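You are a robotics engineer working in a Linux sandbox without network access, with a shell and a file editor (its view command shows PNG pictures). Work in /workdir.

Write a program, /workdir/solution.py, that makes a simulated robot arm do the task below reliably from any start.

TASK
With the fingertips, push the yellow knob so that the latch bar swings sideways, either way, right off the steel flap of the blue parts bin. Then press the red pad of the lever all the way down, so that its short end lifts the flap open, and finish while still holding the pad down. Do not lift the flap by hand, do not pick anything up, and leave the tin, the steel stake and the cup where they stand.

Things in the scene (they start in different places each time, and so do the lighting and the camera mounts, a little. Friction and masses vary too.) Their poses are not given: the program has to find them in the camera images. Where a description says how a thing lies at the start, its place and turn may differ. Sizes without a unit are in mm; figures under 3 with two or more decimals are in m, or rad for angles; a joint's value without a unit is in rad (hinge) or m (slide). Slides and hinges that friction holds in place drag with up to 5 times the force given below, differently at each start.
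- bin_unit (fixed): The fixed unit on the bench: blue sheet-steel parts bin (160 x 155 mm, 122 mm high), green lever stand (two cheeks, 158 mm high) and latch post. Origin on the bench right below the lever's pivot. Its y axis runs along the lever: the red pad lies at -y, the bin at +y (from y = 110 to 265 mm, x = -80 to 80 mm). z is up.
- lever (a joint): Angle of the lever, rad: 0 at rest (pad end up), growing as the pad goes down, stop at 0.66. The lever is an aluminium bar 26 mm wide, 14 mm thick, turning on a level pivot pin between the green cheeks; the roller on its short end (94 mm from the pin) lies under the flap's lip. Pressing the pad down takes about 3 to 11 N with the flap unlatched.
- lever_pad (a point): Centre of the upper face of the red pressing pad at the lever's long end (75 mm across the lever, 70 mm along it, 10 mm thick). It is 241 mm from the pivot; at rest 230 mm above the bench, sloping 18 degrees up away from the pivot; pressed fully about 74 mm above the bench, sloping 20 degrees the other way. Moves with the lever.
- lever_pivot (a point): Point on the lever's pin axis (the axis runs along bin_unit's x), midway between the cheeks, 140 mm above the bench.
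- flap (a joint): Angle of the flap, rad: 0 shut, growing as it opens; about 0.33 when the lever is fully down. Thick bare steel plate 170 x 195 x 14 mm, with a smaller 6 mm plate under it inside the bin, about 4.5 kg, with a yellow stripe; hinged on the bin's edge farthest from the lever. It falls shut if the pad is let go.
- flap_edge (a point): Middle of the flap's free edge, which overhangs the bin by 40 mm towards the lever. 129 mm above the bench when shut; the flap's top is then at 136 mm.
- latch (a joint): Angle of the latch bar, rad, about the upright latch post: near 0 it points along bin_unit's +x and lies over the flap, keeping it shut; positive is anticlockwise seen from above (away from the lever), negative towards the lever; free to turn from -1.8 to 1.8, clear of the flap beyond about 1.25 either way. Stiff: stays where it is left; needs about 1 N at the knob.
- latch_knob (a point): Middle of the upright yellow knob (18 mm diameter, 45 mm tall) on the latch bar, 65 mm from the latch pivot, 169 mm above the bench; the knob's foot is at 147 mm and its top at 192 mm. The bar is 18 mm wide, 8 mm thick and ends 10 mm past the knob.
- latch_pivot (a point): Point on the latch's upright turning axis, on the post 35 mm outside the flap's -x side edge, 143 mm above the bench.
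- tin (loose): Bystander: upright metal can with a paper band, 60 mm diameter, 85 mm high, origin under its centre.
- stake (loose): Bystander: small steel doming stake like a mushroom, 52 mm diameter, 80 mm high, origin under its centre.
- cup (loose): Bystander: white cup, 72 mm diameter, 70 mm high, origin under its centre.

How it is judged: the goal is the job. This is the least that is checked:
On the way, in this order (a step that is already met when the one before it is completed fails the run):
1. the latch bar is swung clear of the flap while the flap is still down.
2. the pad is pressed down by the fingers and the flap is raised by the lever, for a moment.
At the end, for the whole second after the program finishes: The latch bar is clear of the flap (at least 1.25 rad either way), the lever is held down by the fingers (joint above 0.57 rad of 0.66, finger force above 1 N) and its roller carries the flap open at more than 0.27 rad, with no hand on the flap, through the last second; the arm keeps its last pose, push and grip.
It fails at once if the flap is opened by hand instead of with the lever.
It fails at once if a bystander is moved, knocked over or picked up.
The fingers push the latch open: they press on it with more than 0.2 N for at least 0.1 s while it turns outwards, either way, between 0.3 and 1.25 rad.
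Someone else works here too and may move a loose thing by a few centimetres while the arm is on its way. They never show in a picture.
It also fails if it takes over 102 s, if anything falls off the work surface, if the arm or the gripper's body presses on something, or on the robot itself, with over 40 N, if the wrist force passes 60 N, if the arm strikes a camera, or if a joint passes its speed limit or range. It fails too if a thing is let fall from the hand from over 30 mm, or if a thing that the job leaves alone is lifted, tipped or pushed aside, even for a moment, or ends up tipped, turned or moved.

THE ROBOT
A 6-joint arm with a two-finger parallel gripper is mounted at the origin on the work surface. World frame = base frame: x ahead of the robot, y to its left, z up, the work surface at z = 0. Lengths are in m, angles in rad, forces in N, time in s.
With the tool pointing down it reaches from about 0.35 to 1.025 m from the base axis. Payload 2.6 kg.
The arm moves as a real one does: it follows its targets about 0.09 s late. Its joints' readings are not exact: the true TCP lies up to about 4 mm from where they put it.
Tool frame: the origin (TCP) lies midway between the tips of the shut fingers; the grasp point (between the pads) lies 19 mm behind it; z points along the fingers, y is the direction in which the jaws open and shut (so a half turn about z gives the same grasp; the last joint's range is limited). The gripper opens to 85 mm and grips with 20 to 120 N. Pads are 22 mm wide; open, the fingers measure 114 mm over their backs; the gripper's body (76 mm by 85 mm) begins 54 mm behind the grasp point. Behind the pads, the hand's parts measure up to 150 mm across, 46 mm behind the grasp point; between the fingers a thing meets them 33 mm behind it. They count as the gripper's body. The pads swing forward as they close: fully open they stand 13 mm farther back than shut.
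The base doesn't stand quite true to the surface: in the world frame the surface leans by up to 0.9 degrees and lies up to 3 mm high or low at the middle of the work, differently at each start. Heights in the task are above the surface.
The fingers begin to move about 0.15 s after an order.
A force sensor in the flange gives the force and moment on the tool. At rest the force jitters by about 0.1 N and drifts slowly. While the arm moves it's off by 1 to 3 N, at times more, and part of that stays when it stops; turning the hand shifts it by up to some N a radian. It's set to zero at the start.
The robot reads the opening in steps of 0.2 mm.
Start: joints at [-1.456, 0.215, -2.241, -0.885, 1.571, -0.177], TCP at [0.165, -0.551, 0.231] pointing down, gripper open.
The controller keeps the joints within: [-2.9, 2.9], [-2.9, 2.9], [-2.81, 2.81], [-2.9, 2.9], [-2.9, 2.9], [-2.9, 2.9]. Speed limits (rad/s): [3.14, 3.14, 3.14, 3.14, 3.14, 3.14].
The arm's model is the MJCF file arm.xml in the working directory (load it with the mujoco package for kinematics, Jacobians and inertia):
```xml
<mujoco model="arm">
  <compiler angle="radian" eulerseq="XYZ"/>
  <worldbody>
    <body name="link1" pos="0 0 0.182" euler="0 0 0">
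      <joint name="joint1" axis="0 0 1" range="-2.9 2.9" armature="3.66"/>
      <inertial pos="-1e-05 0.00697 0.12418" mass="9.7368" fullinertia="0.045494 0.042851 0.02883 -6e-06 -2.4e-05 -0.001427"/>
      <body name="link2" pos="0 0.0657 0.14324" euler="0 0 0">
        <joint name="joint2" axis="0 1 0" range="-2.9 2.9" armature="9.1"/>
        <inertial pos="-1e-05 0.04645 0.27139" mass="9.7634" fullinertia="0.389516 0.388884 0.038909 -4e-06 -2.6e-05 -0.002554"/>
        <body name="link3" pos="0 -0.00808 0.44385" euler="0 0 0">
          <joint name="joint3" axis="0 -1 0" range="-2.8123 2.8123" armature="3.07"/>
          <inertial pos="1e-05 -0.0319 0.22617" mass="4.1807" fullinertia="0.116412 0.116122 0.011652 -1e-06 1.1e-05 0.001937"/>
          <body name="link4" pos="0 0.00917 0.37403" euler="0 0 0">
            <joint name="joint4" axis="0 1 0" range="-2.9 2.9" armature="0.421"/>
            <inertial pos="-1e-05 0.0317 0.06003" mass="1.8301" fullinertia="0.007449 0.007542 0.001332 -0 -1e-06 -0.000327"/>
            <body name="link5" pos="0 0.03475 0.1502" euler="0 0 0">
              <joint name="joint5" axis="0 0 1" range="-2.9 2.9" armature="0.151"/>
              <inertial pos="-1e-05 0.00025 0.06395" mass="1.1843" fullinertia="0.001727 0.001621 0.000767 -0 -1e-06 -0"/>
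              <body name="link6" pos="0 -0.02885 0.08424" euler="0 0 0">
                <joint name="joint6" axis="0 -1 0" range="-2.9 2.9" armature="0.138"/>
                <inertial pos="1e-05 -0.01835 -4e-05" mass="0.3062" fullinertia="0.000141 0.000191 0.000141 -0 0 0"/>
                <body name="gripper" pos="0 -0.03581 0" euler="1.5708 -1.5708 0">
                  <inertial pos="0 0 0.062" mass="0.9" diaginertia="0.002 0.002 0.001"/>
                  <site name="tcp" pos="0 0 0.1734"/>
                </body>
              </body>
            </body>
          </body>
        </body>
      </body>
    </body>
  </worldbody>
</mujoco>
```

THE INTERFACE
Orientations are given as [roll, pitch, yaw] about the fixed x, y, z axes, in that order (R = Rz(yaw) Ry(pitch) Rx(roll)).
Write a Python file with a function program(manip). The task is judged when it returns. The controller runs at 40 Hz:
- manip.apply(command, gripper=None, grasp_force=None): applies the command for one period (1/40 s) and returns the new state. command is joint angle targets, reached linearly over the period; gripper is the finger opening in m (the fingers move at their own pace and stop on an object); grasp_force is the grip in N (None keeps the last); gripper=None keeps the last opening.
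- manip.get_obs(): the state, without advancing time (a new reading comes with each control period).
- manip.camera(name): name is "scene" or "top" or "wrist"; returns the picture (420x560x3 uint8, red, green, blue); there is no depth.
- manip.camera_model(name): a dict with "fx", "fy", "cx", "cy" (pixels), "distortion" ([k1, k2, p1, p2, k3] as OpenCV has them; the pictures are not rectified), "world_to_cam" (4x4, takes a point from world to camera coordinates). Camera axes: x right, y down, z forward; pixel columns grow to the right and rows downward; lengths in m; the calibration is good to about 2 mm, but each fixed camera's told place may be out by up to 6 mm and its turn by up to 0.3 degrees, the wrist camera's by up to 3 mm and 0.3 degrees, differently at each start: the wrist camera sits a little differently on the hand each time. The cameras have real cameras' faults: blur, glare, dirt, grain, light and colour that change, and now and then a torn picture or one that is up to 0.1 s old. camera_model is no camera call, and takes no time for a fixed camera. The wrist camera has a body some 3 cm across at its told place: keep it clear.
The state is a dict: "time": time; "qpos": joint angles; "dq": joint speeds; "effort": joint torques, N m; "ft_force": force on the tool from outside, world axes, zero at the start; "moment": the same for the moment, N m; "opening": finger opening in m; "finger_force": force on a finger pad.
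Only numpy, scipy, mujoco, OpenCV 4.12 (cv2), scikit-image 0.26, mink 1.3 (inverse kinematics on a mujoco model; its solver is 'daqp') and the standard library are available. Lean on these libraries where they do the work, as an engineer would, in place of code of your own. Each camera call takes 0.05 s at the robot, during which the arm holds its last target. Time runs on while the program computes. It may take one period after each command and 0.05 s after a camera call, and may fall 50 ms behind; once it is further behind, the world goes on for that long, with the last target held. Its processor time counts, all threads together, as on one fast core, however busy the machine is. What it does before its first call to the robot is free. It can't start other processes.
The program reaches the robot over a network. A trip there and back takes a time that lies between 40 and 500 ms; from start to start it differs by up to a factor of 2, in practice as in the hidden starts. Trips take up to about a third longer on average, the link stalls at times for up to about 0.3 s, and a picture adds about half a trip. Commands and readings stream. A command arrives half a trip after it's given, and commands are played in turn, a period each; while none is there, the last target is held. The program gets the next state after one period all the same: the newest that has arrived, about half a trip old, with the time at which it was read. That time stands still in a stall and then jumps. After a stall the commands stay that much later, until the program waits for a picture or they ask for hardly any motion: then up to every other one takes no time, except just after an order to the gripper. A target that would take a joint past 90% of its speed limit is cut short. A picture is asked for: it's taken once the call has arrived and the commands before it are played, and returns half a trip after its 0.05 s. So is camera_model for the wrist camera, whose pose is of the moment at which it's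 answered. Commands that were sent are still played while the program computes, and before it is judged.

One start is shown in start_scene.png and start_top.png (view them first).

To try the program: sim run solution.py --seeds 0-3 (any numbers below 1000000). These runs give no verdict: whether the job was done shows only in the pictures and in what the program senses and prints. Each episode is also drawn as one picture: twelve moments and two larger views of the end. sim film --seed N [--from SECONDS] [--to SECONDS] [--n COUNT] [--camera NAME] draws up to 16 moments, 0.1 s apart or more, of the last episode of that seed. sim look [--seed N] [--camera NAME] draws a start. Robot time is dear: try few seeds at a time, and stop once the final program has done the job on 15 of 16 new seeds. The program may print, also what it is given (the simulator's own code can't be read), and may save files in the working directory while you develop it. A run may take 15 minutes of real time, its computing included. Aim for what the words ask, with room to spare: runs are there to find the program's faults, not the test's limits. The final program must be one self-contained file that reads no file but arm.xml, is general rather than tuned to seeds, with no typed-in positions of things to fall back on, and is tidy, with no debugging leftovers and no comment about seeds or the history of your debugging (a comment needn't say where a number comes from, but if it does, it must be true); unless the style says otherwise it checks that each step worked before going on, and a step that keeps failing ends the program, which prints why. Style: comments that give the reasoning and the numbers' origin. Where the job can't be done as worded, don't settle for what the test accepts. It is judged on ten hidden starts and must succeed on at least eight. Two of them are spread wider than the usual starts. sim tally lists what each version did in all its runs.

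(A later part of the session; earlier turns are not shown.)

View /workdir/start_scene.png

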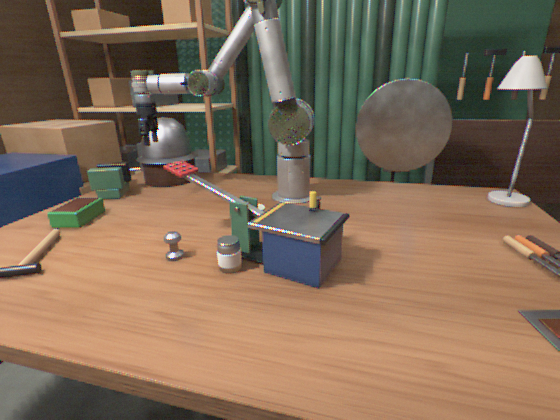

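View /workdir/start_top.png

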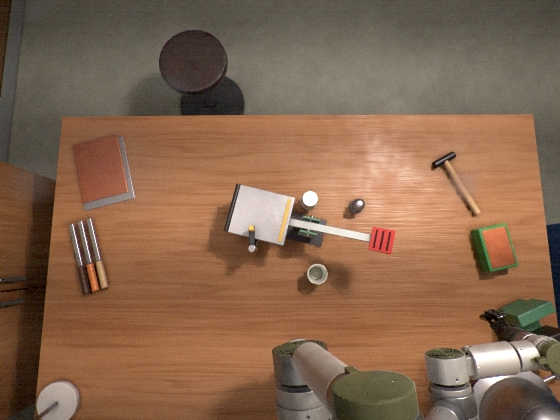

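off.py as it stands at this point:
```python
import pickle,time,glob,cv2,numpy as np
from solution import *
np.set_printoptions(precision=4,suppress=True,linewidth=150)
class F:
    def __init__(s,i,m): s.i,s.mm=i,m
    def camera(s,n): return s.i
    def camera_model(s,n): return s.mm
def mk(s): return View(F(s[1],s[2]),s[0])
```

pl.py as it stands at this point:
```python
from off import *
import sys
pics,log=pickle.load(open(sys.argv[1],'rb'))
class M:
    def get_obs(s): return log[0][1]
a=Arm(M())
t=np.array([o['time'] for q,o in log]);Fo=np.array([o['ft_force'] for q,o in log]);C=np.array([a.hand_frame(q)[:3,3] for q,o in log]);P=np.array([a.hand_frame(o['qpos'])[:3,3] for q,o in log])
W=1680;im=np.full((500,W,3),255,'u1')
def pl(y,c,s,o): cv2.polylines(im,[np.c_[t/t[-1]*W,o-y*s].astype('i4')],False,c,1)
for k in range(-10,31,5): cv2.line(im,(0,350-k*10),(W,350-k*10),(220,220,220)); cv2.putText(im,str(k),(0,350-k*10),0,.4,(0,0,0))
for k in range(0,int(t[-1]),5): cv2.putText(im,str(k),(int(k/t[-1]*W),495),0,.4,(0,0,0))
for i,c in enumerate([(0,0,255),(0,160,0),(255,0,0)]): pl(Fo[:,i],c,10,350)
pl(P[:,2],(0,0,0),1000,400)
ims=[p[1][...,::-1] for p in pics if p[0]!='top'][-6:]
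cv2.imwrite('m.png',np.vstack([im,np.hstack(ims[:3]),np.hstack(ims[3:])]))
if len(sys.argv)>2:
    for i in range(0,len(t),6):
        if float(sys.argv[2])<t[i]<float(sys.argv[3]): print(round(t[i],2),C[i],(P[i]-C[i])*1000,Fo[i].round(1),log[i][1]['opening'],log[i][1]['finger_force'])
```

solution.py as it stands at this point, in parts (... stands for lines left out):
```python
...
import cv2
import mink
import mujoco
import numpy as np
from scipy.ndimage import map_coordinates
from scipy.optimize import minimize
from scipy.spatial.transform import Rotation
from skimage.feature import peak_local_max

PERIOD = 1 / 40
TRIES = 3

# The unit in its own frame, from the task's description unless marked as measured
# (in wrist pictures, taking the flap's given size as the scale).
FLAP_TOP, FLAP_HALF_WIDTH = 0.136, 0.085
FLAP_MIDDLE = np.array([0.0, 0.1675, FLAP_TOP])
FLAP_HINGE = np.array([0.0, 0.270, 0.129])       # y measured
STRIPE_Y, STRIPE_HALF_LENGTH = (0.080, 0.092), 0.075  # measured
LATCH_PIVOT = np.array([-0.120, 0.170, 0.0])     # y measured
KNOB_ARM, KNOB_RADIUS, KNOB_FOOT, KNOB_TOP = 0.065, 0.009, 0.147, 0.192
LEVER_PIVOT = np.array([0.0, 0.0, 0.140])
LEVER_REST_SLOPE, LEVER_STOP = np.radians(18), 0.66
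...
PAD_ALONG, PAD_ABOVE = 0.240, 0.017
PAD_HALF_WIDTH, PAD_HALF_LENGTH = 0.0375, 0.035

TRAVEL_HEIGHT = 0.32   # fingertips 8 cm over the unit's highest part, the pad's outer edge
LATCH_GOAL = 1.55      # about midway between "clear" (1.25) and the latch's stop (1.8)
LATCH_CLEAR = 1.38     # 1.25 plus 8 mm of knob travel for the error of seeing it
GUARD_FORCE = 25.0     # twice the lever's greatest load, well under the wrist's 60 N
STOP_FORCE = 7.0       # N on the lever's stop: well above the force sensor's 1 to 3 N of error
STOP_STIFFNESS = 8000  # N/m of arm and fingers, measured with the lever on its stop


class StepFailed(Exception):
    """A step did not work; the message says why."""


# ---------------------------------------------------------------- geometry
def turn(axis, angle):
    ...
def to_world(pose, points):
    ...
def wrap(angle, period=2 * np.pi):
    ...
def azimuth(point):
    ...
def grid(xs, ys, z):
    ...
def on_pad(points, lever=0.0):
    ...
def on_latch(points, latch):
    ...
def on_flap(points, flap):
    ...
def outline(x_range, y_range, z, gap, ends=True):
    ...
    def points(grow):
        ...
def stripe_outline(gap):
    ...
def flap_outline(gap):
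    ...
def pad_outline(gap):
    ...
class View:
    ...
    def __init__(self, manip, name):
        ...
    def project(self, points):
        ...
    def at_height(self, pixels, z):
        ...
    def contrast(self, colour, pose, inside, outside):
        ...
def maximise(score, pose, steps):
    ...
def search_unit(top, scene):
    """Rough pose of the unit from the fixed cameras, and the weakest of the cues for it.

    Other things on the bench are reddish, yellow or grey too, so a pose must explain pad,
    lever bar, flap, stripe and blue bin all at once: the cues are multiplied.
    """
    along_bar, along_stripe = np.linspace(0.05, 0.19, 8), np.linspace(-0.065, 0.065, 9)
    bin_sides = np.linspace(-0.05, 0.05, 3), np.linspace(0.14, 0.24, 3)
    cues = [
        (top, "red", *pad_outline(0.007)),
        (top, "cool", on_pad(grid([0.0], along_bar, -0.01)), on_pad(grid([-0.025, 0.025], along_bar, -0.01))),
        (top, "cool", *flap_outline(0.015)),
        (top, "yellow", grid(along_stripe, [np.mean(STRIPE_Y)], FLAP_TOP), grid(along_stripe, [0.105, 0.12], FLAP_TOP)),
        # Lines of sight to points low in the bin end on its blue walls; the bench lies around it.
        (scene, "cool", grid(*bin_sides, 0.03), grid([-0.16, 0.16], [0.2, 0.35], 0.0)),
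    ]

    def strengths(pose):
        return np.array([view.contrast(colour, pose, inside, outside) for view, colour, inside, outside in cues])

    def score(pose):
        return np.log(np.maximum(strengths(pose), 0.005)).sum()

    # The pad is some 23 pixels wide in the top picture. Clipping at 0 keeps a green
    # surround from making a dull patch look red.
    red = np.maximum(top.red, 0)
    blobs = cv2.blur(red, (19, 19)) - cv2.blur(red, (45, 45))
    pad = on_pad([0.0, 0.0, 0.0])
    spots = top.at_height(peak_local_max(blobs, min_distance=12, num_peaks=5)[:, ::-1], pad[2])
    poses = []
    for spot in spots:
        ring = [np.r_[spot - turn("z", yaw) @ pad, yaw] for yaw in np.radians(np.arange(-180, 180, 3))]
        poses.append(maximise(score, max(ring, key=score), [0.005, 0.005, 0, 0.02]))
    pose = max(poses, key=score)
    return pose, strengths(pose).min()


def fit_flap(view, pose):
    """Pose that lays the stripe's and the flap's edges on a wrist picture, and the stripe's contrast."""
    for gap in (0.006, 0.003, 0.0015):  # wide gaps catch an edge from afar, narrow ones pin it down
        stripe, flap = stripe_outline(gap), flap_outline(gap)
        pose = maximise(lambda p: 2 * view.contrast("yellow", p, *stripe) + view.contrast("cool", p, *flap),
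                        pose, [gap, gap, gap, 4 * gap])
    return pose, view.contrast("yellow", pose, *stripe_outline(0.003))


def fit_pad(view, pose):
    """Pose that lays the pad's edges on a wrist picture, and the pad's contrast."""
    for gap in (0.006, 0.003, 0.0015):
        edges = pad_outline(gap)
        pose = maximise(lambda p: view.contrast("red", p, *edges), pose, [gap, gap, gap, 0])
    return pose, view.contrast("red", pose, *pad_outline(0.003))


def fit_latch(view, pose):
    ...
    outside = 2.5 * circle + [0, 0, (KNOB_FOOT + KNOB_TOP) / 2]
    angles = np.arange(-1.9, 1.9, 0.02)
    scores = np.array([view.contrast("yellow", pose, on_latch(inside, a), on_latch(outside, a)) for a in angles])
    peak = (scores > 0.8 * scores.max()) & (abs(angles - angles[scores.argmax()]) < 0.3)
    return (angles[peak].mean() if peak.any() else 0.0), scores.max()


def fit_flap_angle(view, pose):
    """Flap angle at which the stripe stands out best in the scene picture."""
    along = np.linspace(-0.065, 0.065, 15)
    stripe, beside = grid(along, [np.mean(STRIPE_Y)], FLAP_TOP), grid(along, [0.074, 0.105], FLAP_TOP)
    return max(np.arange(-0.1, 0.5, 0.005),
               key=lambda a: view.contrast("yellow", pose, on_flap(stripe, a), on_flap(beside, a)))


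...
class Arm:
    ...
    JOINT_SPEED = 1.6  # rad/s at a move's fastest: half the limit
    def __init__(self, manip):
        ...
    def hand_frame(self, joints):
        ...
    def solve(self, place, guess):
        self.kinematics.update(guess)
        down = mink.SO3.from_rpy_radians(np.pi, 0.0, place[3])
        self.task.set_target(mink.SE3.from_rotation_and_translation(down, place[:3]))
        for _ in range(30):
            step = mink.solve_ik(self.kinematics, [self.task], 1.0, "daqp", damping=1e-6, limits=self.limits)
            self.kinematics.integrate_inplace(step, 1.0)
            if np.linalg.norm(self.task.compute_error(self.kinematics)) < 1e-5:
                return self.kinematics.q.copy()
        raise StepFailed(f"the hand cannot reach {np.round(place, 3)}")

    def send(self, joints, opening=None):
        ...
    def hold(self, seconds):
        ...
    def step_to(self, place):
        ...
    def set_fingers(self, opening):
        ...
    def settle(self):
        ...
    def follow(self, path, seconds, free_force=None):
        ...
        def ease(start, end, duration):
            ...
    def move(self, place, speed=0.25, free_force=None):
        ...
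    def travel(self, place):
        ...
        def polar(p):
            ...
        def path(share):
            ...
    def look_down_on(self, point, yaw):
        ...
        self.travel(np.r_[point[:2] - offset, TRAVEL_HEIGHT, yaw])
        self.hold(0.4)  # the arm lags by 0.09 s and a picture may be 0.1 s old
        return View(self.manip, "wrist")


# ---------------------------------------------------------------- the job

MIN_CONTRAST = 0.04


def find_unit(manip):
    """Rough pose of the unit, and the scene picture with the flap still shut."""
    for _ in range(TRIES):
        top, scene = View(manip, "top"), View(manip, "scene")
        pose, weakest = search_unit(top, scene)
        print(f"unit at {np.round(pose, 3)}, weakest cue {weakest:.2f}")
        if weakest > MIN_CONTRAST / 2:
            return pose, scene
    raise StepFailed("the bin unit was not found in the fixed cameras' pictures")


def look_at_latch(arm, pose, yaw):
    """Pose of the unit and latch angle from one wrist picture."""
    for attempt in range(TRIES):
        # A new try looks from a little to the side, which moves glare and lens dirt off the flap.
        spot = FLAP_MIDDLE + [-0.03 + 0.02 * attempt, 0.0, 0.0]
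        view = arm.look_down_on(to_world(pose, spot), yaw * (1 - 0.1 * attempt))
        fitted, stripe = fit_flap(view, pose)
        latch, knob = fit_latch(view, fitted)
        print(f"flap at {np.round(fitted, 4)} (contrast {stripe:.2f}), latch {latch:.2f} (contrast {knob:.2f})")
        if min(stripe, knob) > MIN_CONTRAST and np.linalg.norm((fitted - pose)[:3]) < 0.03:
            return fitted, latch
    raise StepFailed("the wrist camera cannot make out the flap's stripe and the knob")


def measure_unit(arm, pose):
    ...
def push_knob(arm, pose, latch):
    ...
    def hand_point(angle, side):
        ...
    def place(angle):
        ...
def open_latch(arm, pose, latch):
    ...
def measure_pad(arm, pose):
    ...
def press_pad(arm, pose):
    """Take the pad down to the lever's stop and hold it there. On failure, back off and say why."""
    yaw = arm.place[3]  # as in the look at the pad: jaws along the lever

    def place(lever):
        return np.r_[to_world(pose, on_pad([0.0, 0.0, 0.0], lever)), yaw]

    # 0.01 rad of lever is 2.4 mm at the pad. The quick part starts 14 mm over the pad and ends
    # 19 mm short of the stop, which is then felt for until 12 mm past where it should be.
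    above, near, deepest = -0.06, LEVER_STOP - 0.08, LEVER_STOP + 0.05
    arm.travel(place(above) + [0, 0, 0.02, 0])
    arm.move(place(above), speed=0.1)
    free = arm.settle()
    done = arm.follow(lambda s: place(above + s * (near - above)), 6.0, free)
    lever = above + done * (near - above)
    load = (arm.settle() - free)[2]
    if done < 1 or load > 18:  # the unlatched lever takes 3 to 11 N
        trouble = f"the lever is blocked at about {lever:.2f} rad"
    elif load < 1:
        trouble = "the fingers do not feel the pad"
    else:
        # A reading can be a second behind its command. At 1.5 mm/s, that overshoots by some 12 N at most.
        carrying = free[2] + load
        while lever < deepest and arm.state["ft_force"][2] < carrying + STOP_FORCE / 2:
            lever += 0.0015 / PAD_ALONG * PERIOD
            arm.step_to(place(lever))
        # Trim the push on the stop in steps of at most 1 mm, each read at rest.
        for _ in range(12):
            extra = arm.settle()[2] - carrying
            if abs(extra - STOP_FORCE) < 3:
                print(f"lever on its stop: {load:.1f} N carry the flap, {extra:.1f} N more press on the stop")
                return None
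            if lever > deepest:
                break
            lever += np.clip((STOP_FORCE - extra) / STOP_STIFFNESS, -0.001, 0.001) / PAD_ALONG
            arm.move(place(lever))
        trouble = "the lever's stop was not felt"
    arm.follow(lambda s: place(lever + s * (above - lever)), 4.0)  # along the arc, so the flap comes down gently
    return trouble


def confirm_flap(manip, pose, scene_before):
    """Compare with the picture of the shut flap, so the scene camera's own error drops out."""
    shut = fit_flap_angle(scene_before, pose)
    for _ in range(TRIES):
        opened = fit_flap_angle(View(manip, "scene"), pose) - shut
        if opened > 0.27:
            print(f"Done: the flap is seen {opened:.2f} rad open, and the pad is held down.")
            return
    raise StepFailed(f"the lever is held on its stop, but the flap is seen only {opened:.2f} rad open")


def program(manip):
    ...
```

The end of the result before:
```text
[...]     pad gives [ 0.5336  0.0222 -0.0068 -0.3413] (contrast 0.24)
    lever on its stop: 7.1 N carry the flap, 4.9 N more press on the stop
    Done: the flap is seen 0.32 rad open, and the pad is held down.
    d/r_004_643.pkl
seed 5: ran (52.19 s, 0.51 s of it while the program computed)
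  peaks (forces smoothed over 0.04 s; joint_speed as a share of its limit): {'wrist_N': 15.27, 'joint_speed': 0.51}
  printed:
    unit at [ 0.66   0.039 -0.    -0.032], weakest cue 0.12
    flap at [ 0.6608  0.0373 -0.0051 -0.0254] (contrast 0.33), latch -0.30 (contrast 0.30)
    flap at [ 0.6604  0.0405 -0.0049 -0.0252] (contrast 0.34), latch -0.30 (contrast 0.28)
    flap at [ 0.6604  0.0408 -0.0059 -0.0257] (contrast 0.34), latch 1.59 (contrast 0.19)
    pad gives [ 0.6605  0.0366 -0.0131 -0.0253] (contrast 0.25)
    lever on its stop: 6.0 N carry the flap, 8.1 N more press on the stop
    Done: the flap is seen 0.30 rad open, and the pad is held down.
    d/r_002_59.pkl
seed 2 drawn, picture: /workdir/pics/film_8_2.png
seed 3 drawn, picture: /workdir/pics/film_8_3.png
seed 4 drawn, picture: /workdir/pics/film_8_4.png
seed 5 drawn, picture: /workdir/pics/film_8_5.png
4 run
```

```bash
cd /workdir; cat > t5.py <<'E'
from off import *
import sys
for f in sorted(glob.glob('d/r_*')):
    pics,log=pickle.load(open(f,'rb'))
    class M:
        def get_obs(s): return log[0][1]
    a=Arm(M()); V=[mk(p) for p in pics]
    p,_=search_unit(V[0],V[1]); pa=fit_flap(V[2],p)[0];pb=fit_flap(V[3],p)[0];p=(pa+pb)/2
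    k=max(i for i,q in enumerate(pics) if q[0]=='wrist'); pp=fit_pad(V[k],p)[0]
    L=log[pics[k][3]:]; Fz=np.array([o['ft_force'][2] for q,o in L]); P=np.array([a.hand_frame(o['qpos'])[:3,3] for q,o in L])
    i=np.argmax((Fz>np.median(Fz[60:90])+3)&(P[:,2]<.25))
    C=a.hand_frame(L[-1][0])[:3,3]
    print(f,'flap %.1f pad %.1f touch %.1f stop %.1f cmd %.1f'%(p[2]*1e3,pp[2]*1e3,(P[i,2]-.2303-.002)*1e3,(P[-1,2]-.0747-.0023)*1e3,(C[2]-.0747-pp[2])*1e3),L[-1][1]['ft_force'].round(1),round(L[-1][1]['finger_force'],1),(P[-1]-C)*1e3)
E
python t5.py
```

View /workdir/pics/film_8_3.png

```text
d/r_000_745.pkl flap -4.4 pad -6.8 touch -4.4 stop -3.6 cmd 3.2 [-10.8  10.8  24.5] 10.4 [ 0.7904 -4.3335  2.2902]
d/r_001_834.pkl flap -4.9 pad -12.9 touch -10.2 stop -9.0 cmd 4.5 [-4.2  6.4 15.4] 6.2 [ 1.4135 -3.7856  1.6517]
d/r_002_59.pkl flap -5.0 pad -13.1 touch -10.4 stop -10.7 cmd 2.5 [-6.9  1.2 14.4] 5.8 [ 1.413  -4.1288  2.2204]
d/r_003_815.pkl flap -5.3 pad -9.7 touch -9.0 stop -7.6 cmd 2.1 [-6.   5.2 17.9] 7.3 [ 2.6786 -3.5069  2.2459]
d/r_004_643.pkl flap -5.7 pad -6.8 touch -2.1 stop -0.4 cmd 9.8 [-0.1  1.8 12.2] 5.3 [ 1.4112 -3.2342 -1.097 ]
```

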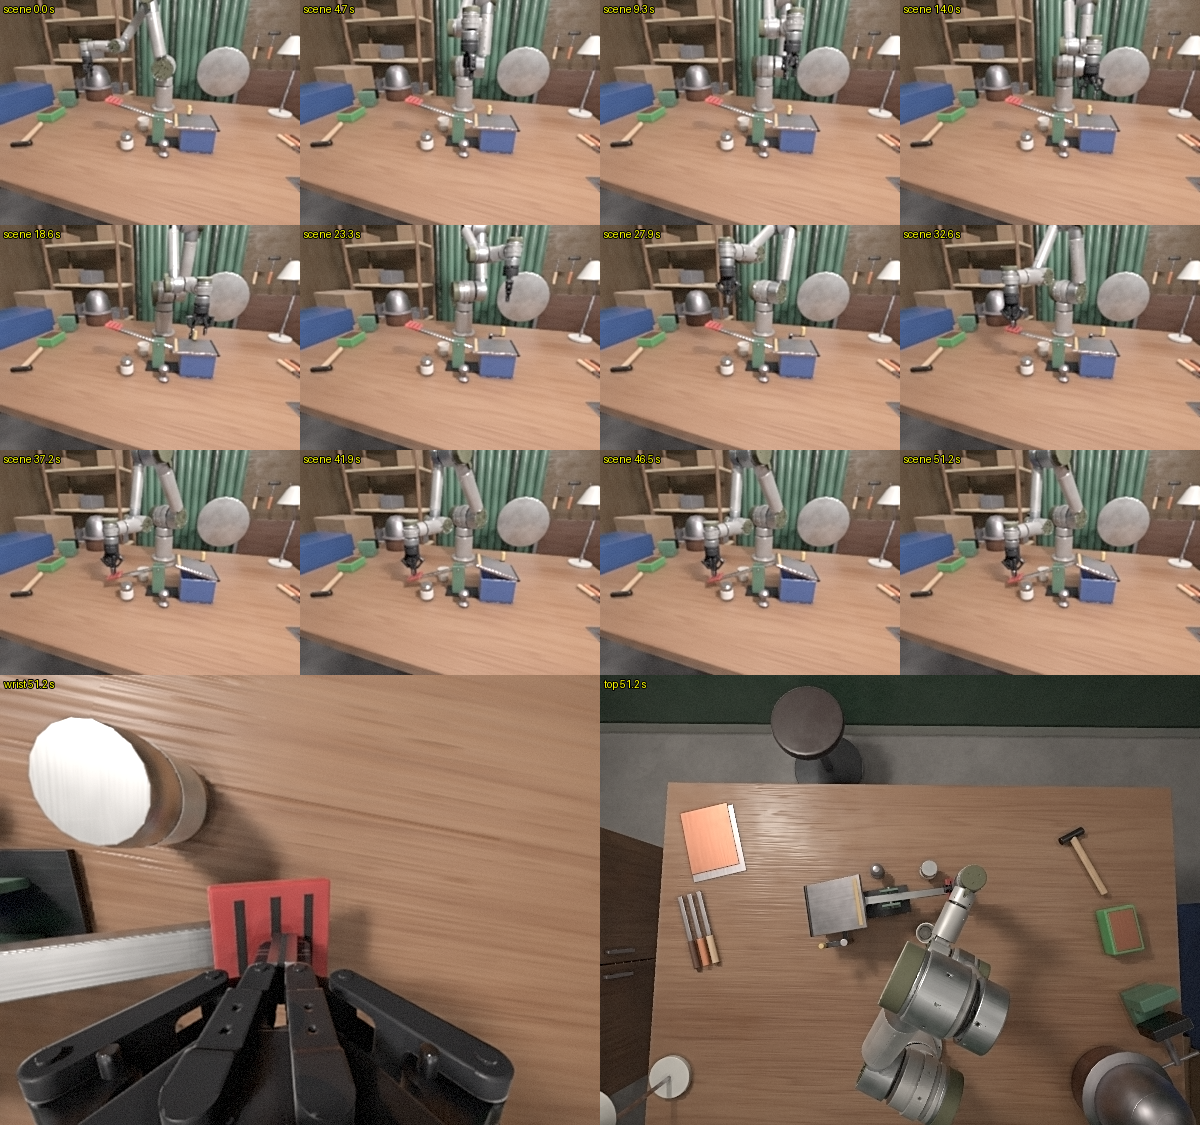

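```bash
cd /workdir; python pl.py d/r_004_643.pkl 44 56
```

View /workdir/m.png

```text
44.16 [ 0.4552 -0.1985  0.0783] [ 1.2011 -3.5396  1.199 ] [2.9 2.6 7.3] 0.0 2.6639782288111746
44.32 [ 0.4552 -0.1985  0.0781] [ 1.1727 -3.6338  1.1572] [2.4 2.6 7.2] 0.0 2.745572584681213
44.48 [ 0.4552 -0.1984  0.0778] [ 1.1779 -3.6456  1.1963] [2.7 2.8 7.4] 0.0 2.6492169639095664
44.62 [ 0.4552 -0.1984  0.0776] [ 1.1754 -3.6491  1.2072] [3.2 3.2 7.2] 0.0 2.5748954142909497
44.77 [ 0.4552 -0.1983  0.0774] [ 1.0835 -3.8385  1.2071] [2.7 1.7 7.1] 0.0 2.6648431294597685
44.9 [ 0.4552 -0.1983  0.0772] [ 1.109  -3.8109  1.2098] [2.6 1.6 6.9] 0.0 2.6754920021630824
45.04 [ 0.4553 -0.1982  0.077 ] [ 1.1113 -3.8076  1.2317] [2.2 1.6 7. ] 0.0 2.6738257287070155
45.22 [ 0.4553 -0.1982  0.0767] [ 1.1166 -3.7974  1.1854] [2.3 1.7 7.2] 0.0 2.6692628441378474
45.36 [ 0.4553 -0.1981  0.0765] [ 1.0915 -3.7898  1.2266] [2.7 1.4 7.2] 0.0 2.666579259093851
45.52 [ 0.4553 -0.1981  0.0763] [ 1.1229 -3.7847  1.152 ] [2.6 1.2 7.3] 0.0 2.6556679175700992
45.65 [ 0.4553 -0.198   0.0761] [ 1.1098 -3.7806  1.2007] [2.6 1.5 6.8] 0.0 2.6571265677921474
45.81 [ 0.4553 -0.198   0.0759] [ 1.1013 -3.7739  1.2071] [2.4 1.3 7.4] 0.0 2.6586373918689787
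45.96 [ 0.4554 -0.1979  0.0756] [ 1.1073 -3.7678  1.1693] [2.4 1.2 7.1] 0.0 2.6478847407270223
46.09 [ 0.4554 -0.1979  0.0754] [ 1.1211 -3.7991  1.2935] [1.7 1.8 8.5] 0.0 3.4750290610827506
46.27 [ 0.4554 -0.1978  0.0752] [ 1.1778 -3.8396  1.4366] [ 0.   2.3 11.1] 0.0 4.50985714327544
46.42 [ 0.4554 -0.1978  0.0752] [ 1.23   -3.8618  1.4002] [-1.2  3.1 13.1] 0.0 5.422750800062204
47.02 [ 0.4554 -0.1978  0.0752] [ 1.3548 -3.8596  1.2345] [-5.1  5.  19. ] 0.0 8.091709963046014
47.19 [ 0.4554 -0.1979  0.0753] [ 1.3817 -3.8381  1.1216] [-4.9  4.8 18.8] 0.0 8.091365679865703
47.34 [ 0.4554 -0.198   0.0757] [ 1.399  -3.7419  0.7465] [-4.9  4.8 18.9] 0.0 8.092052538413554
47.48 [ 0.4554 -0.198   0.0758] [ 1.393  -3.7428  0.6756] [-5.1  4.9 18.9] 0.0 8.091770756291226
47.64 [ 0.4554 -0.198   0.0758] [ 1.4154 -3.7342  0.7026] [-5.   4.6 18.8] 0.0 8.090265111532062
48.24 [ 0.4554 -0.198   0.0758] [ 1.4086 -3.7352  0.6708] [-4.9  4.6 18.7] 0.0 8.09113361989148
48.32 [ 0.4553 -0.198   0.0761] [ 1.4187 -3.665   0.3731] [-4.9  4.9 18.6] 0.0 8.092062282375991
48.55 [ 0.4553 -0.1981  0.0763] [ 1.4477 -3.6087  0.1485] [-4.8  5.  18.8] 0.0 8.090494436910376
48.71 [ 0.4553 -0.1981  0.0763] [ 1.4405 -3.6023  0.1375] [-4.9  4.6 18.6] 0.0 8.092773120151833
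49.29 [ 0.4553 -0.1981  0.0763] [ 1.4145 -3.5951  0.1665] [-3.6  4.2 18.5] 0.0 7.905893853167072
49.44 [ 0.4553 -0.1981  0.0764] [ 1.4052 -3.5605  0.0507] [-3.6  4.  18.4] 0.0 7.904723655665293
49.56 [ 0.4553 -0.1982  0.0767] [ 1.4492 -3.4932 -0.2503] [-3.5  4.2 18.6] 0.0 7.9071931599173695
49.72 [ 0.4553 -0.1982  0.0768] [ 1.4309 -3.4809 -0.3263] [-3.6  4.  18.3] 0.0 7.905768732307479
49.88 [ 0.4553 -0.1982  0.0768] [ 1.4552 -3.4833 -0.3071] [-3.6  4.1 18.5] 0.0 7.905517858453095
50.49 [ 0.4553 -0.1982  0.0768] [ 1.4502 -3.4965 -0.3136] [-3.5  4.  18.5] 0.0 7.905680516269058
50.71 [ 0.4553 -0.1983  0.077 ] [ 1.4785 -3.434  -0.5731] [-3.8  4.1 18.2] 0.0 7.905577946221456
50.86 [ 0.4552 -0.1983  0.0772] [ 1.4854 -3.3959 -0.7775] [-3.5  4.2 18.3] 0.0 7.906112131895497
51.02 [ 0.4552 -0.1983  0.0772] [ 1.4969 -3.3704 -0.7739] [-3.7  4.1 18.3] 0.0 7.905291620409116
51.68 [ 0.4552 -0.1983  0.0772] [ 1.4914 -3.3868 -0.7806] [-3.6  4.  18.5] 0.0 7.90534126223065
51.82 [ 0.4552 -0.1983  0.0773] [ 1.5039 -3.3489 -0.8916] [-3.5  3.8 18.2] 0.0 7.905778525164351
51.98 [ 0.4552 -0.1984  0.0777] [ 1.5025 -3.2775 -1.2206] [-3.6  4.  18.2] 0.0 7.905888038221747
52.12 [ 0.4552 -0.1984  0.0777] [ 1.506  -3.2598 -1.2778] [-3.8  4.1 18.2] 0.0 7.90607113041915
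52.28 [ 0.4552 -0.1984  0.0777] [ 1.5256 -3.2748 -1.2568] [-3.5  4.2 18.2] 0.0 7.905712779611349
```

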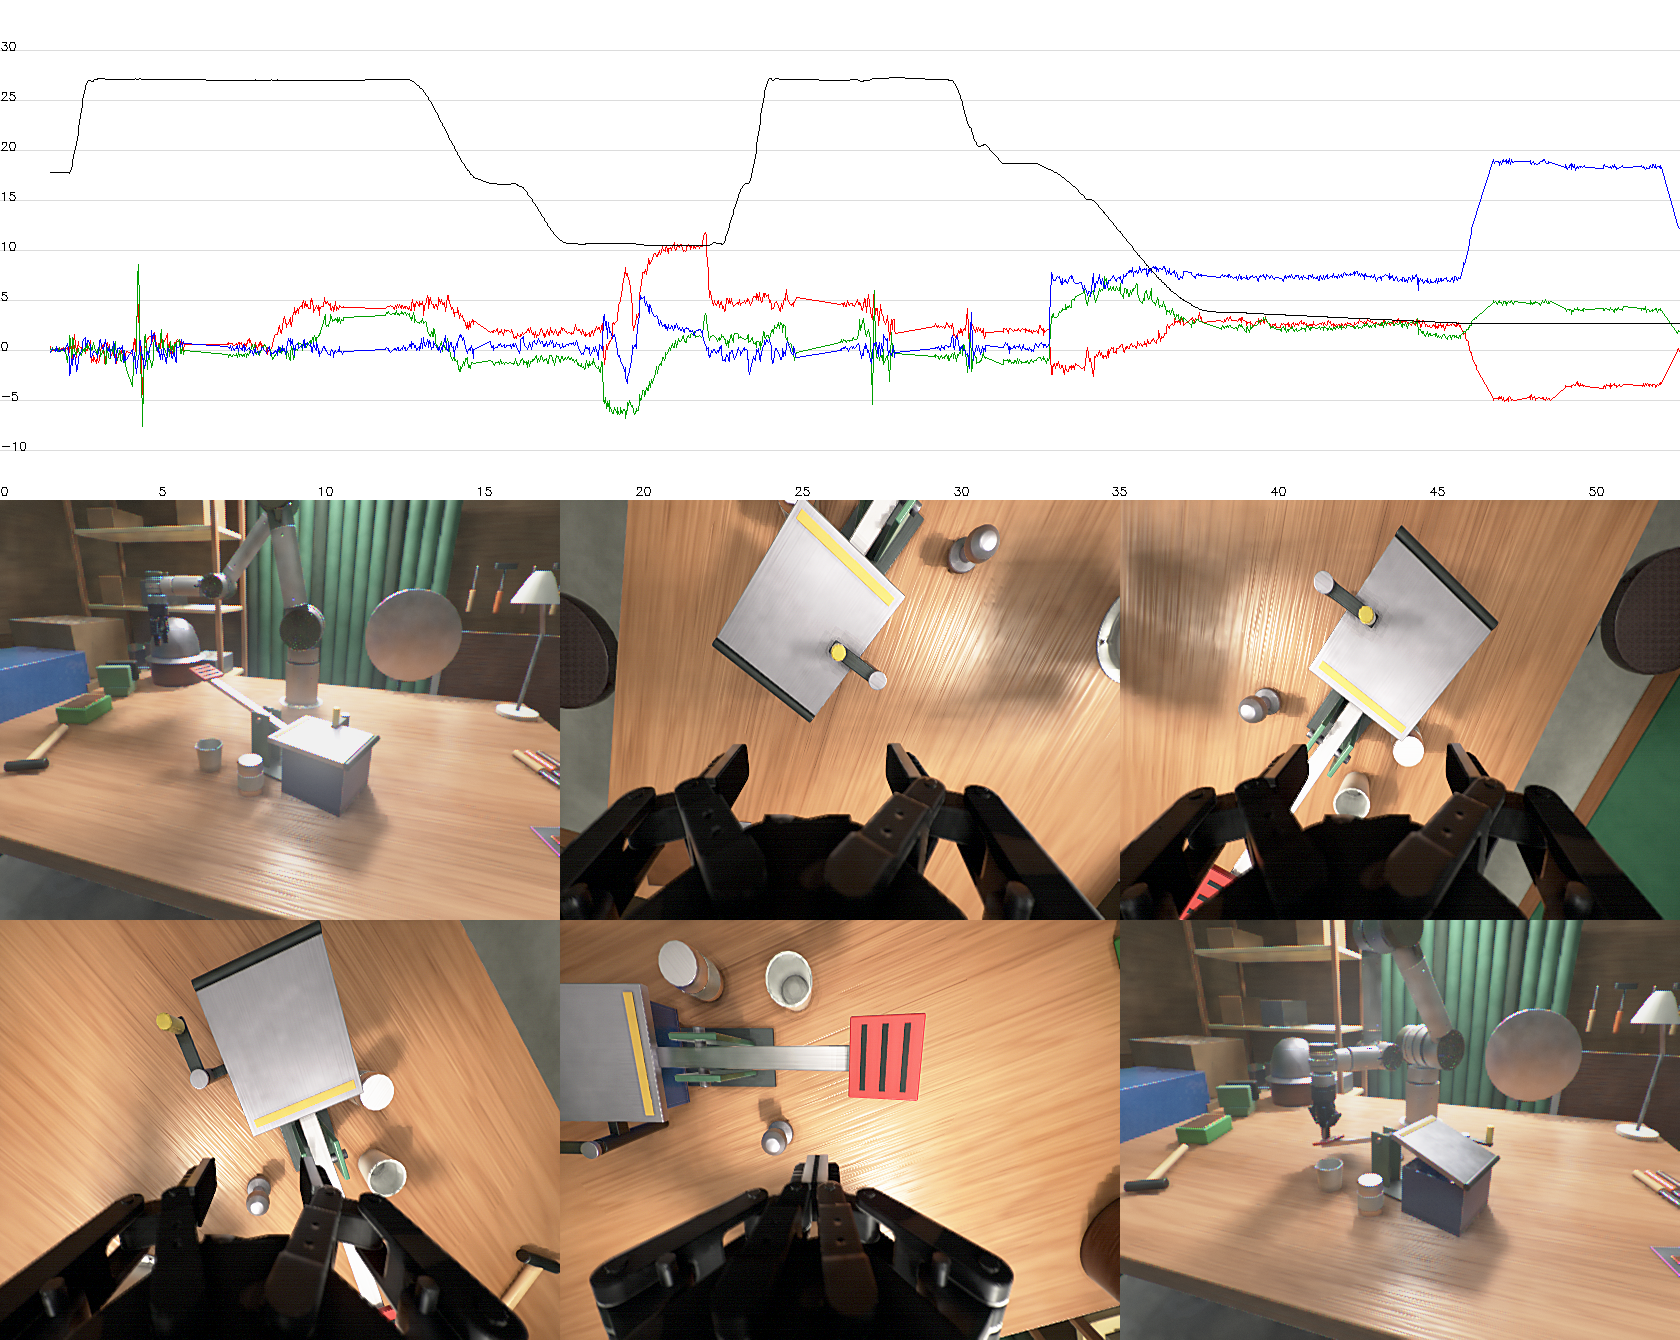

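```bash
cd /workdir; python - <<'E'
s=open('solution.py').read()
def rep(a,b):
    global s
    assert s.count(a)==1,a
    s=s.replace(a,b)
rep('''        # Trim the push on the stop in steps of at most 1 mm, each read at rest.
        for _ in range(12):
            extra = arm.settle()[2] - carrying
            if abs(extra - STOP_FORCE) < 3:
''','''        # Check the push at rest and correct it if need be. The band is wide because, with the
        # joints' friction, the force stays the same for the first 2 mm or so of backing off.
        for _ in range(12):
            extra = arm.settle()[2] - carrying
            if STOP_FORCE[0] < extra < STOP_FORCE[1]:
''')
rep("carrying + STOP_FORCE / 2:","carrying + STOP_FORCE[0]:")
rep('''            lever += np.clip((STOP_FORCE - extra) / STOP_STIFFNESS, -0.001, 0.001) / PAD_ALONG
''','''            lever += np.sign(np.mean(STOP_FORCE) - extra) * 0.001 / PAD_ALONG
''')
rep('''STOP_FORCE = 7.0       # N on the lever's stop: well above the force sensor's 1 to 3 N of error
STOP_STIFFNESS = 8000  # N/m of arm and fingers, measured with the lever on its stop
''','''STOP_FORCE = 4.0, 18.0  # N on the lever's stop: more than the sensor's 1 to 3 N of error, yet gentle
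''')
rep('''        # A reading can be a second behind its command. At 1.5 mm/s, that overshoots by some 12 N at most.
''','''        # On the stop the force grows by about 8 N per mm (measured), and a reading can be
        # a second behind its command: creeping at 1.5 mm/s overshoots by some 12 N.
''')
rep('''def fit_flap_angle(view, pose):
    """Flap angle at which the stripe stands out best in the scene picture."""''','''def fit_flap_angle(view, pose, lowest, highest):
    """Flap angle, within a range, at which the stripe stands out best in the scene picture."""''')
rep("np.arange(-0.1, 0.5, 0.005)","np.arange(lowest, highest, 0.005)")
rep("fit_flap_angle(scene_before, pose)","fit_flap_angle(scene_before, pose, -0.05, 0.05)  # 0.05 rad is 9 mm at the stripe")
rep('fit_flap_angle(View(manip, "scene"), pose)','fit_flap_angle(View(manip, "scene"), pose, -0.05, 0.45)')
rep('''from the fixed cameras, and the weakest of the cues for it.''','''from the fixed cameras, and the strengths of the cues for it.''')
rep("return pose, strengths(pose).min()","return pose, strengths(pose)")
rep('''        pose, weakest = search_unit(top, scene)
        print(f"unit at {np.round(pose, 3)}, weakest cue {weakest:.2f}")
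        if weakest > MIN_CONTRAST / 2:
''','''        pose, strengths = search_unit(top, scene)
        print(f"unit at {np.round(pose, 3)} (contrasts {np.round(strengths, 2)})")
        if np.sum(strengths < MIN_CONTRAST) <= 1:  # glare may wash out one cue; the wrist camera checks anyway
''')
rep('''MIN_CONTRAST = 0.04


''','')
rep('''TRIES = 3
''','''TRIES = 3
MIN_CONTRAST = 0.04  # for a part to count as seen; the real parts measure about 0.1 to 0.3
''')
open('solution.py','w').write(s)
E
cat > t6.py <<'E'
from off import *
import solution as S
om=S.maximise
for f in sorted(glob.glob('d/r_*')):
    pics,log=pickle.load(open(f,'rb')); V=[mk(p) for p in pics]; sc=[]
    def mx(score,p,st):
        r=om(score,p,st); sc.append(round(float(score(r)),1)); return r
    S.maximise=mx; p,w=search_unit(V[0],V[1]); S.maximise=om
    print(f,sc,w)
    for v,pc in list(zip(V,pics))[2:5]:
        q=fit_flap(v,p)[0]; a,c=fit_latch(v,q)
        around=np.linspace(0,2*np.pi,16,endpoint=False); circle=np.c_[np.cos(around),np.sin(around),np.zeros(16)]*KNOB_RADIUS
        inside=np.vstack([0.6*circle+[0,0,z] for z in np.linspace(KNOB_FOOT,KNOB_TOP,4)]); outside=2.5*circle+[0,0,.17]
        r=max(v.contrast('yellow',q,on_latch(inside,b),on_latch(outside,b)) for b in np.arange(-1.9,1.9,.03) if abs(b-a)>.4)
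        # capture range
        rng=np.random.default_rng(0); e=[np.abs(fit_flap(v,q+rng.uniform(-1,1,4)*[.012,.012,.01,.04])[0]-q)[:3].max() for _ in range(12)]
        print('   knob %.2f other %.2f'%(c,r),'misses',sum(x>.002 for x in e),round(max(e),4))
E
python t6.py
cat > t7.py <<'E'
from off import *
import solution as S, itertools
pics,log=pickle.load(open('d/r_000_745.pkl','rb'))
class M:
    def __init__(s): s.q=np.array([-1.456,0.215,-2.241,-0.885,1.571,-0.177]); s.Q=[]
    def get_obs(s): return dict(qpos=s.q,ft_force=np.zeros(3))
    def apply(s,q,gripper=None): s.q=q; s.Q.append(q); return s.get_obs()
    def camera_model(s,n): return None
S.View=lambda *a:None
for x,y,yaw in itertools.product([.45,.5,.8],[-.15,.15],[-.6,0,.6]):
    m=M();a=Arm(m);p=np.array([x,y,0,yaw])
    try:
        for t in (-1.57,1.57): a.look_down_on(to_world(p,FLAP_MIDDLE+[-.03,0,0]),t)
        push_knob(a,p,0.)
        a.look_down_on(to_world(p,FLAP_MIDDLE+[-.03,0,0]),np.clip(wrap(a.place[3]-azimuth(a.place)),-1.57,1.57))
        sp=to_world(p,on_pad([0,0,.2]));a.look_down_on(sp,wrap(yaw-azimuth(sp),np.pi))
        a.travel(np.r_[to_world(p,on_pad([0,0,0],.7)),a.place[3]]); r='ok'
    except StepFailed as e: r=e
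    Q=np.array(m.Q); print(x,y,yaw,'pivot r %.2f'%np.hypot(*to_world(p,LATCH_PIVOT)[:2]),r,abs(Q).max(0).round(2),(abs(np.diff(Q,axis=0)).max()*40).round(2))
E
python t7.py
```

```text
d/r_000_745.pkl [-8.9, -17.4, -19.8, -18.8, -20.5] [0.1744 0.1764 0.1354 0.2182 0.1528]
   knob 0.17 other 0.01 misses 0 0.0001
   knob 0.15 other 0.00 misses 2 0.0176
   knob 0.10 other 0.00 misses 0 0.0002
d/r_001_834.pkl [-8.6, -16.4, -19.0, -16.0, -18.9] [0.2061 0.2178 0.1654 0.1348 0.1793]
   knob 0.22 other 0.01 misses 3 0.0173
   knob 0.20 other 0.01 misses 1 0.0204
   knob 0.16 other 0.01 misses 4 0.0171
d/r_002_59.pkl [-8.9, -17.2, -18.4, -18.7, -19.7] [0.1969 0.1273 0.1232 0.2708 0.1636]
   knob 0.30 other 0.02 misses 1 0.0143
   knob 0.28 other 0.02 misses 1 0.028
   knob 0.19 other 0.03 misses 1 0.0174
d/r_003_815.pkl [-8.6, -16.9, -21.5, -15.6, -20.8] [0.1864 0.1574 0.1319 0.1695 0.2847]
   knob 0.29 other 0.02 misses 2 0.0207
   knob 0.27 other 0.02 misses 2 0.015
   knob 0.23 other 0.02 misses 2 0.0157
d/r_004_643.pkl [-9.5, -17.4, -18.8, -17.7, -19.7] [0.2199 0.1379 0.1548 0.1823 0.0836]
   knob 0.34 other 0.03 misses 4 0.0207
   knob 0.31 other 0.02 misses 2 0.0222
   knob 0.19 other 0.02 misses 2 0.0219
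0.45 -0.15 -0.6 pivot r 0.45 ok [1.46 0.67 2.67 1.72 1.57 1.9 ] 1.6
0.45 -0.15 0 pivot r 0.33 the hand cannot reach [0.371 0.073 0.162 0.633] [1.46 0.33 2.76 1.34 1.57 1.97] 1.59
0.45 -0.15 0.6 pivot r 0.27 the hand cannot reach [ 0.31  -0.039  0.222  0.885] [1.46 0.64 2.55 0.88 1.57 2.08] 1.59
0.45 0.15 -0.6 pivot r 0.57 the hand cannot reach [ 0.312  0.022  0.225 -0.6  ] [1.46 0.77 2.57 1.09 1.57 1.85] 1.6
0.45 0.15 0 pivot r 0.46 ok [1.46 0.68 2.69 1.75 1.57 1.89] 1.59
0.45 0.15 0.6 pivot r 0.34 the hand cannot reach [0.244 0.289 0.162 1.462] [1.46 0.31 2.75 1.33 1.57 1.97] 1.6
0.5 -0.15 -0.6 pivot r 0.50 ok [1.46 0.65 2.57 1.61 1.57 1.87] 1.6
0.5 -0.15 0 pivot r 0.38 the hand cannot reach [0.369 0.087 0.162 1.458] [1.46 0.22 2.64 1.28 1.57 1.93] 1.6
0.5 -0.15 0.6 pivot r 0.31 the hand cannot reach [ 0.36  -0.039  0.186  0.885] [1.46 0.46 2.74 0.9  1.57 2.01] 1.59
0.5 0.15 -0.6 pivot r 0.61 the hand cannot reach [ 0.365  0.005  0.18  -0.6  ] [1.46 0.57 2.53 1.03 1.57 1.83] 1.6
0.5 0.15 0 pivot r 0.50 ok [1.46 0.65 2.56 1.59 1.57 1.87] 1.6
0.5 0.15 0.6 pivot r 0.38 the hand cannot reach [0.26  0.273 0.162 2.012] [1.46 0.21 2.64 1.29 1.57 1.93] 1.6
0.8 -0.15 -0.6 pivot r 0.80 ok [1.46 0.83 2.24 1.05 1.57 1.77] 1.59
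0.8 -0.15 0 pivot r 0.68 ok [1.46 1.01 2.24 0.98 1.57 1.79] 1.59
0.8 -0.15 0.6 pivot r 0.61 ok [1.46 1.22 2.24 1.02 1.57 1.82] 1.59
0.8 0.15 -0.6 pivot r 0.87 ok [1.46 0.98 2.24 1.21 1.57 1.75] 1.59
0.8 0.15 0 pivot r 0.75 ok [1.46 0.88 2.24 0.94 1.57 1.77] 1.6
0.8 0.15 0.6 pivot r 0.64 ok [1.46 1.09 2.24 1.01 1.57 1.8 ] 1.6
```

```bash
cd /workdir; python - <<'E'
s=open('solution.py').read()
def rep(a,b):
    global s
    assert s.count(a)==1,a
    s=s.replace(a,b)
rep('''    for gap in (0.006, 0.003, 0.0015):  # wide gaps catch an edge from afar, narrow ones pin it down
        stripe, flap = stripe_outline(gap), flap_outline(gap)
        pose = maximise(lambda p: 2 * view.contrast("yellow", p, *stripe) + view.contrast("cool", p, *flap),
                        pose, [gap, gap, gap, 4 * gap])
    return''','''    def scorer(gap):
        stripe, flap = stripe_outline(gap), flap_outline(gap)
        return lambda p: 2 * view.contrast("yellow", p, *stripe) + view.contrast("cool", p, *flap)

    # The fixed cameras may be out by more than the stripe is wide, so try shifts first.
    shifts = np.linspace(-0.02, 0.02, 11)
    pose = max((pose + [dx, dy, 0, 0] for dx in shifts for dy in shifts), key=scorer(EDGE_GAPS[0]))
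    for gap in EDGE_GAPS:
        pose = maximise(scorer(gap), pose, [gap, gap, gap, 4 * gap])
    return''')
rep("for gap in (0.006, 0.003, 0.0015):","for gap in EDGE_GAPS:")
rep('''
# The unit in its own''','''EDGE_GAPS = 0.006, 0.003, 0.0015  # wide gaps catch an edge from afar, narrow ones pin it down

# The unit in its own''')
rep('''        down = mink.SO3.from_rpy_radians(np.pi, 0.0, place[3])
''','''        # Low down, the elbow's range ends with the upright hand 0.38 m from the base axis.
        # Nearer than 0.41 m, the wrist therefore leans outwards, by 14 degrees at most.
        radius = np.hypot(*place[:2])
        lean = np.clip(3 * (0.41 - radius), 0, 0.25) * np.array([-place[1], place[0], 0]) / radius
        down = mink.SO3.exp(lean) @ mink.SO3.from_rpy_radians(np.pi, 0.0, place[3])
''')
rep("np.linalg.norm((fitted - pose)[:3]) < 0.03","np.linalg.norm((fitted - pose)[:3]) < 0.035")
open('solution.py','w').write(s)
E
python t6.py; python t7.py; sed 's/(0.41 - radius)/(0.56 - radius)/' solution.py | cat - wrap.txt > dev_lean.py; sim run dev_lean.py --seeds 8
```

```text
d/r_000_745.pkl [-8.9, -17.4, -19.8, -18.8, -20.5] [0.1744 0.1764 0.1354 0.2182 0.1528]
   knob 0.17 other 0.01 misses 0 0.0001
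   knob 0.15 other 0.00 misses 0 0.0001
   knob 0.10 other 0.00 misses 0 0.0001
d/r_001_834.pkl [-8.6, -16.4, -19.0, -16.0, -18.9] [0.2061 0.2178 0.1654 0.1348 0.1793]
   knob 0.22 other 0.01 misses 2 0.0214
   knob 0.19 other 0.01 misses 1 0.0191
   knob 0.16 other 0.01 misses 2 0.0169
d/r_002_59.pkl [-8.9, -17.2, -18.4, -18.7, -19.7] [0.1969 0.1273 0.1232 0.2708 0.1636]
   knob 0.30 other 0.02 misses 1 0.0146
   knob 0.28 other 0.02 misses 0 0.0001
   knob 0.19 other 0.03 misses 0 0.0001
d/r_003_815.pkl [-8.6, -16.9, -21.5, -15.6, -20.8] [0.1864 0.1574 0.1319 0.1695 0.2847]
   knob 0.29 other 0.02 misses 1 0.0175
   knob 0.27 other 0.02 misses 0 0.0001
   knob 0.23 other 0.02 misses 0 0.0001
d/r_004_643.pkl [-9.5, -17.4, -18.8, -17.7, -19.7] [0.2199 0.1379 0.1548 0.1823 0.0836]
   knob 0.34 other 0.03 misses 1 0.0191
   knob 0.31 other 0.02 misses 0 0.0001
   knob 0.19 other 0.02 misses 0 0.0001
0.45 -0.15 -0.6 pivot r 0.45 ok [1.46 0.67 2.67 1.72 1.57 1.9 ] 1.6
0.45 -0.15 0 pivot r 0.33 ok [1.46 0.68 2.73 1.39 1.57 1.97] 1.59
0.45 -0.15 0.6 pivot r 0.27 ok [1.46 0.74 2.74 1.21 1.57 2.03] 1.59
0.45 0.15 -0.6 pivot r 0.57 the hand cannot reach [ 0.32  -0.026  0.097 -0.6  ] [1.46 0.57 2.45 1.09 1.57 1.85] 1.6
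0.45 0.15 0 pivot r 0.46 ok [1.46 0.68 2.69 1.75 1.57 1.89] 1.59
0.45 0.15 0.6 pivot r 0.34 ok [1.46 0.67 2.73 1.41 1.57 1.97] 1.6
0.5 -0.15 -0.6 pivot r 0.50 ok [1.46 0.65 2.57 1.61 1.57 1.87] 1.6
0.5 -0.15 0 pivot r 0.38 ok [1.46 0.7  2.73 1.33 1.57 1.93] 1.6
0.5 -0.15 0.6 pivot r 0.31 ok [1.46 0.78 2.73 1.13 1.57 2.  ] 1.59
0.5 0.15 -0.6 pivot r 0.61 ok [1.46 0.62 2.81 1.75 1.57 1.83] 1.6
0.5 0.15 0 pivot r 0.50 ok [1.46 0.65 2.56 1.59 1.57 1.87] 1.6
0.5 0.15 0.6 pivot r 0.38 ok [1.46 0.7  2.73 1.33 1.57 1.93] 1.6
0.8 -0.15 -0.6 pivot r 0.80 ok [1.46 0.83 2.24 1.05 1.57 1.77] 1.59
0.8 -0.15 0 pivot r 0.68 ok [1.46 1.01 2.24 0.98 1.57 1.79] 1.59
0.8 -0.15 0.6 pivot r 0.61 ok [1.46 1.22 2.24 1.02 1.57 1.82] 1.59
0.8 0.15 -0.6 pivot r 0.87 ok [1.46 0.98 2.24 1.21 1.57 1.75] 1.59
0.8 0.15 0 pivot r 0.75 ok [1.46 0.88 2.24 0.94 1.57 1.77] 1.6
0.8 0.15 0.6 pivot r 0.64 ok [1.46 1.09 2.24 1.01 1.57 1.8 ] 1.6
seed 8: ran (48.66 s, 0.44 s of it while the program computed)
  peaks (forces smoothed over 0.04 s; joint_speed as a share of its limit): {'wrist_N': 18.27, 'joint_speed': 0.51}
  printed:
    unit at [ 0.492  0.031 -0.    -0.188] (contrasts [0.23 0.15 0.15 0.21 0.16])
    flap at [ 0.4894  0.0354 -0.0044 -0.1752] (contrast 0.27), latch 0.24 (contrast 0.30)
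    flap at [ 0.488   0.0324 -0.0042 -0.1758] (contrast 0.27), latch 0.23 (contrast 0.28)
    flap at [ 0.4855  0.0336 -0.0042 -0.1765] (contrast 0.26), latch 1.58 (contrast 0.26)
    pad gives [ 0.4865  0.0363 -0.0067 -0.1755] (contrast 0.25)
    lever on its stop: 7.6 N carry the flap, 9.7 N more press on the stop
    Done: the flap is seen 0.30 rad open, and the pad is held down.
    d/r_005_115.pkl
seed 8 drawn, picture: /workdir/pics/film_9_8.png
1 run
```

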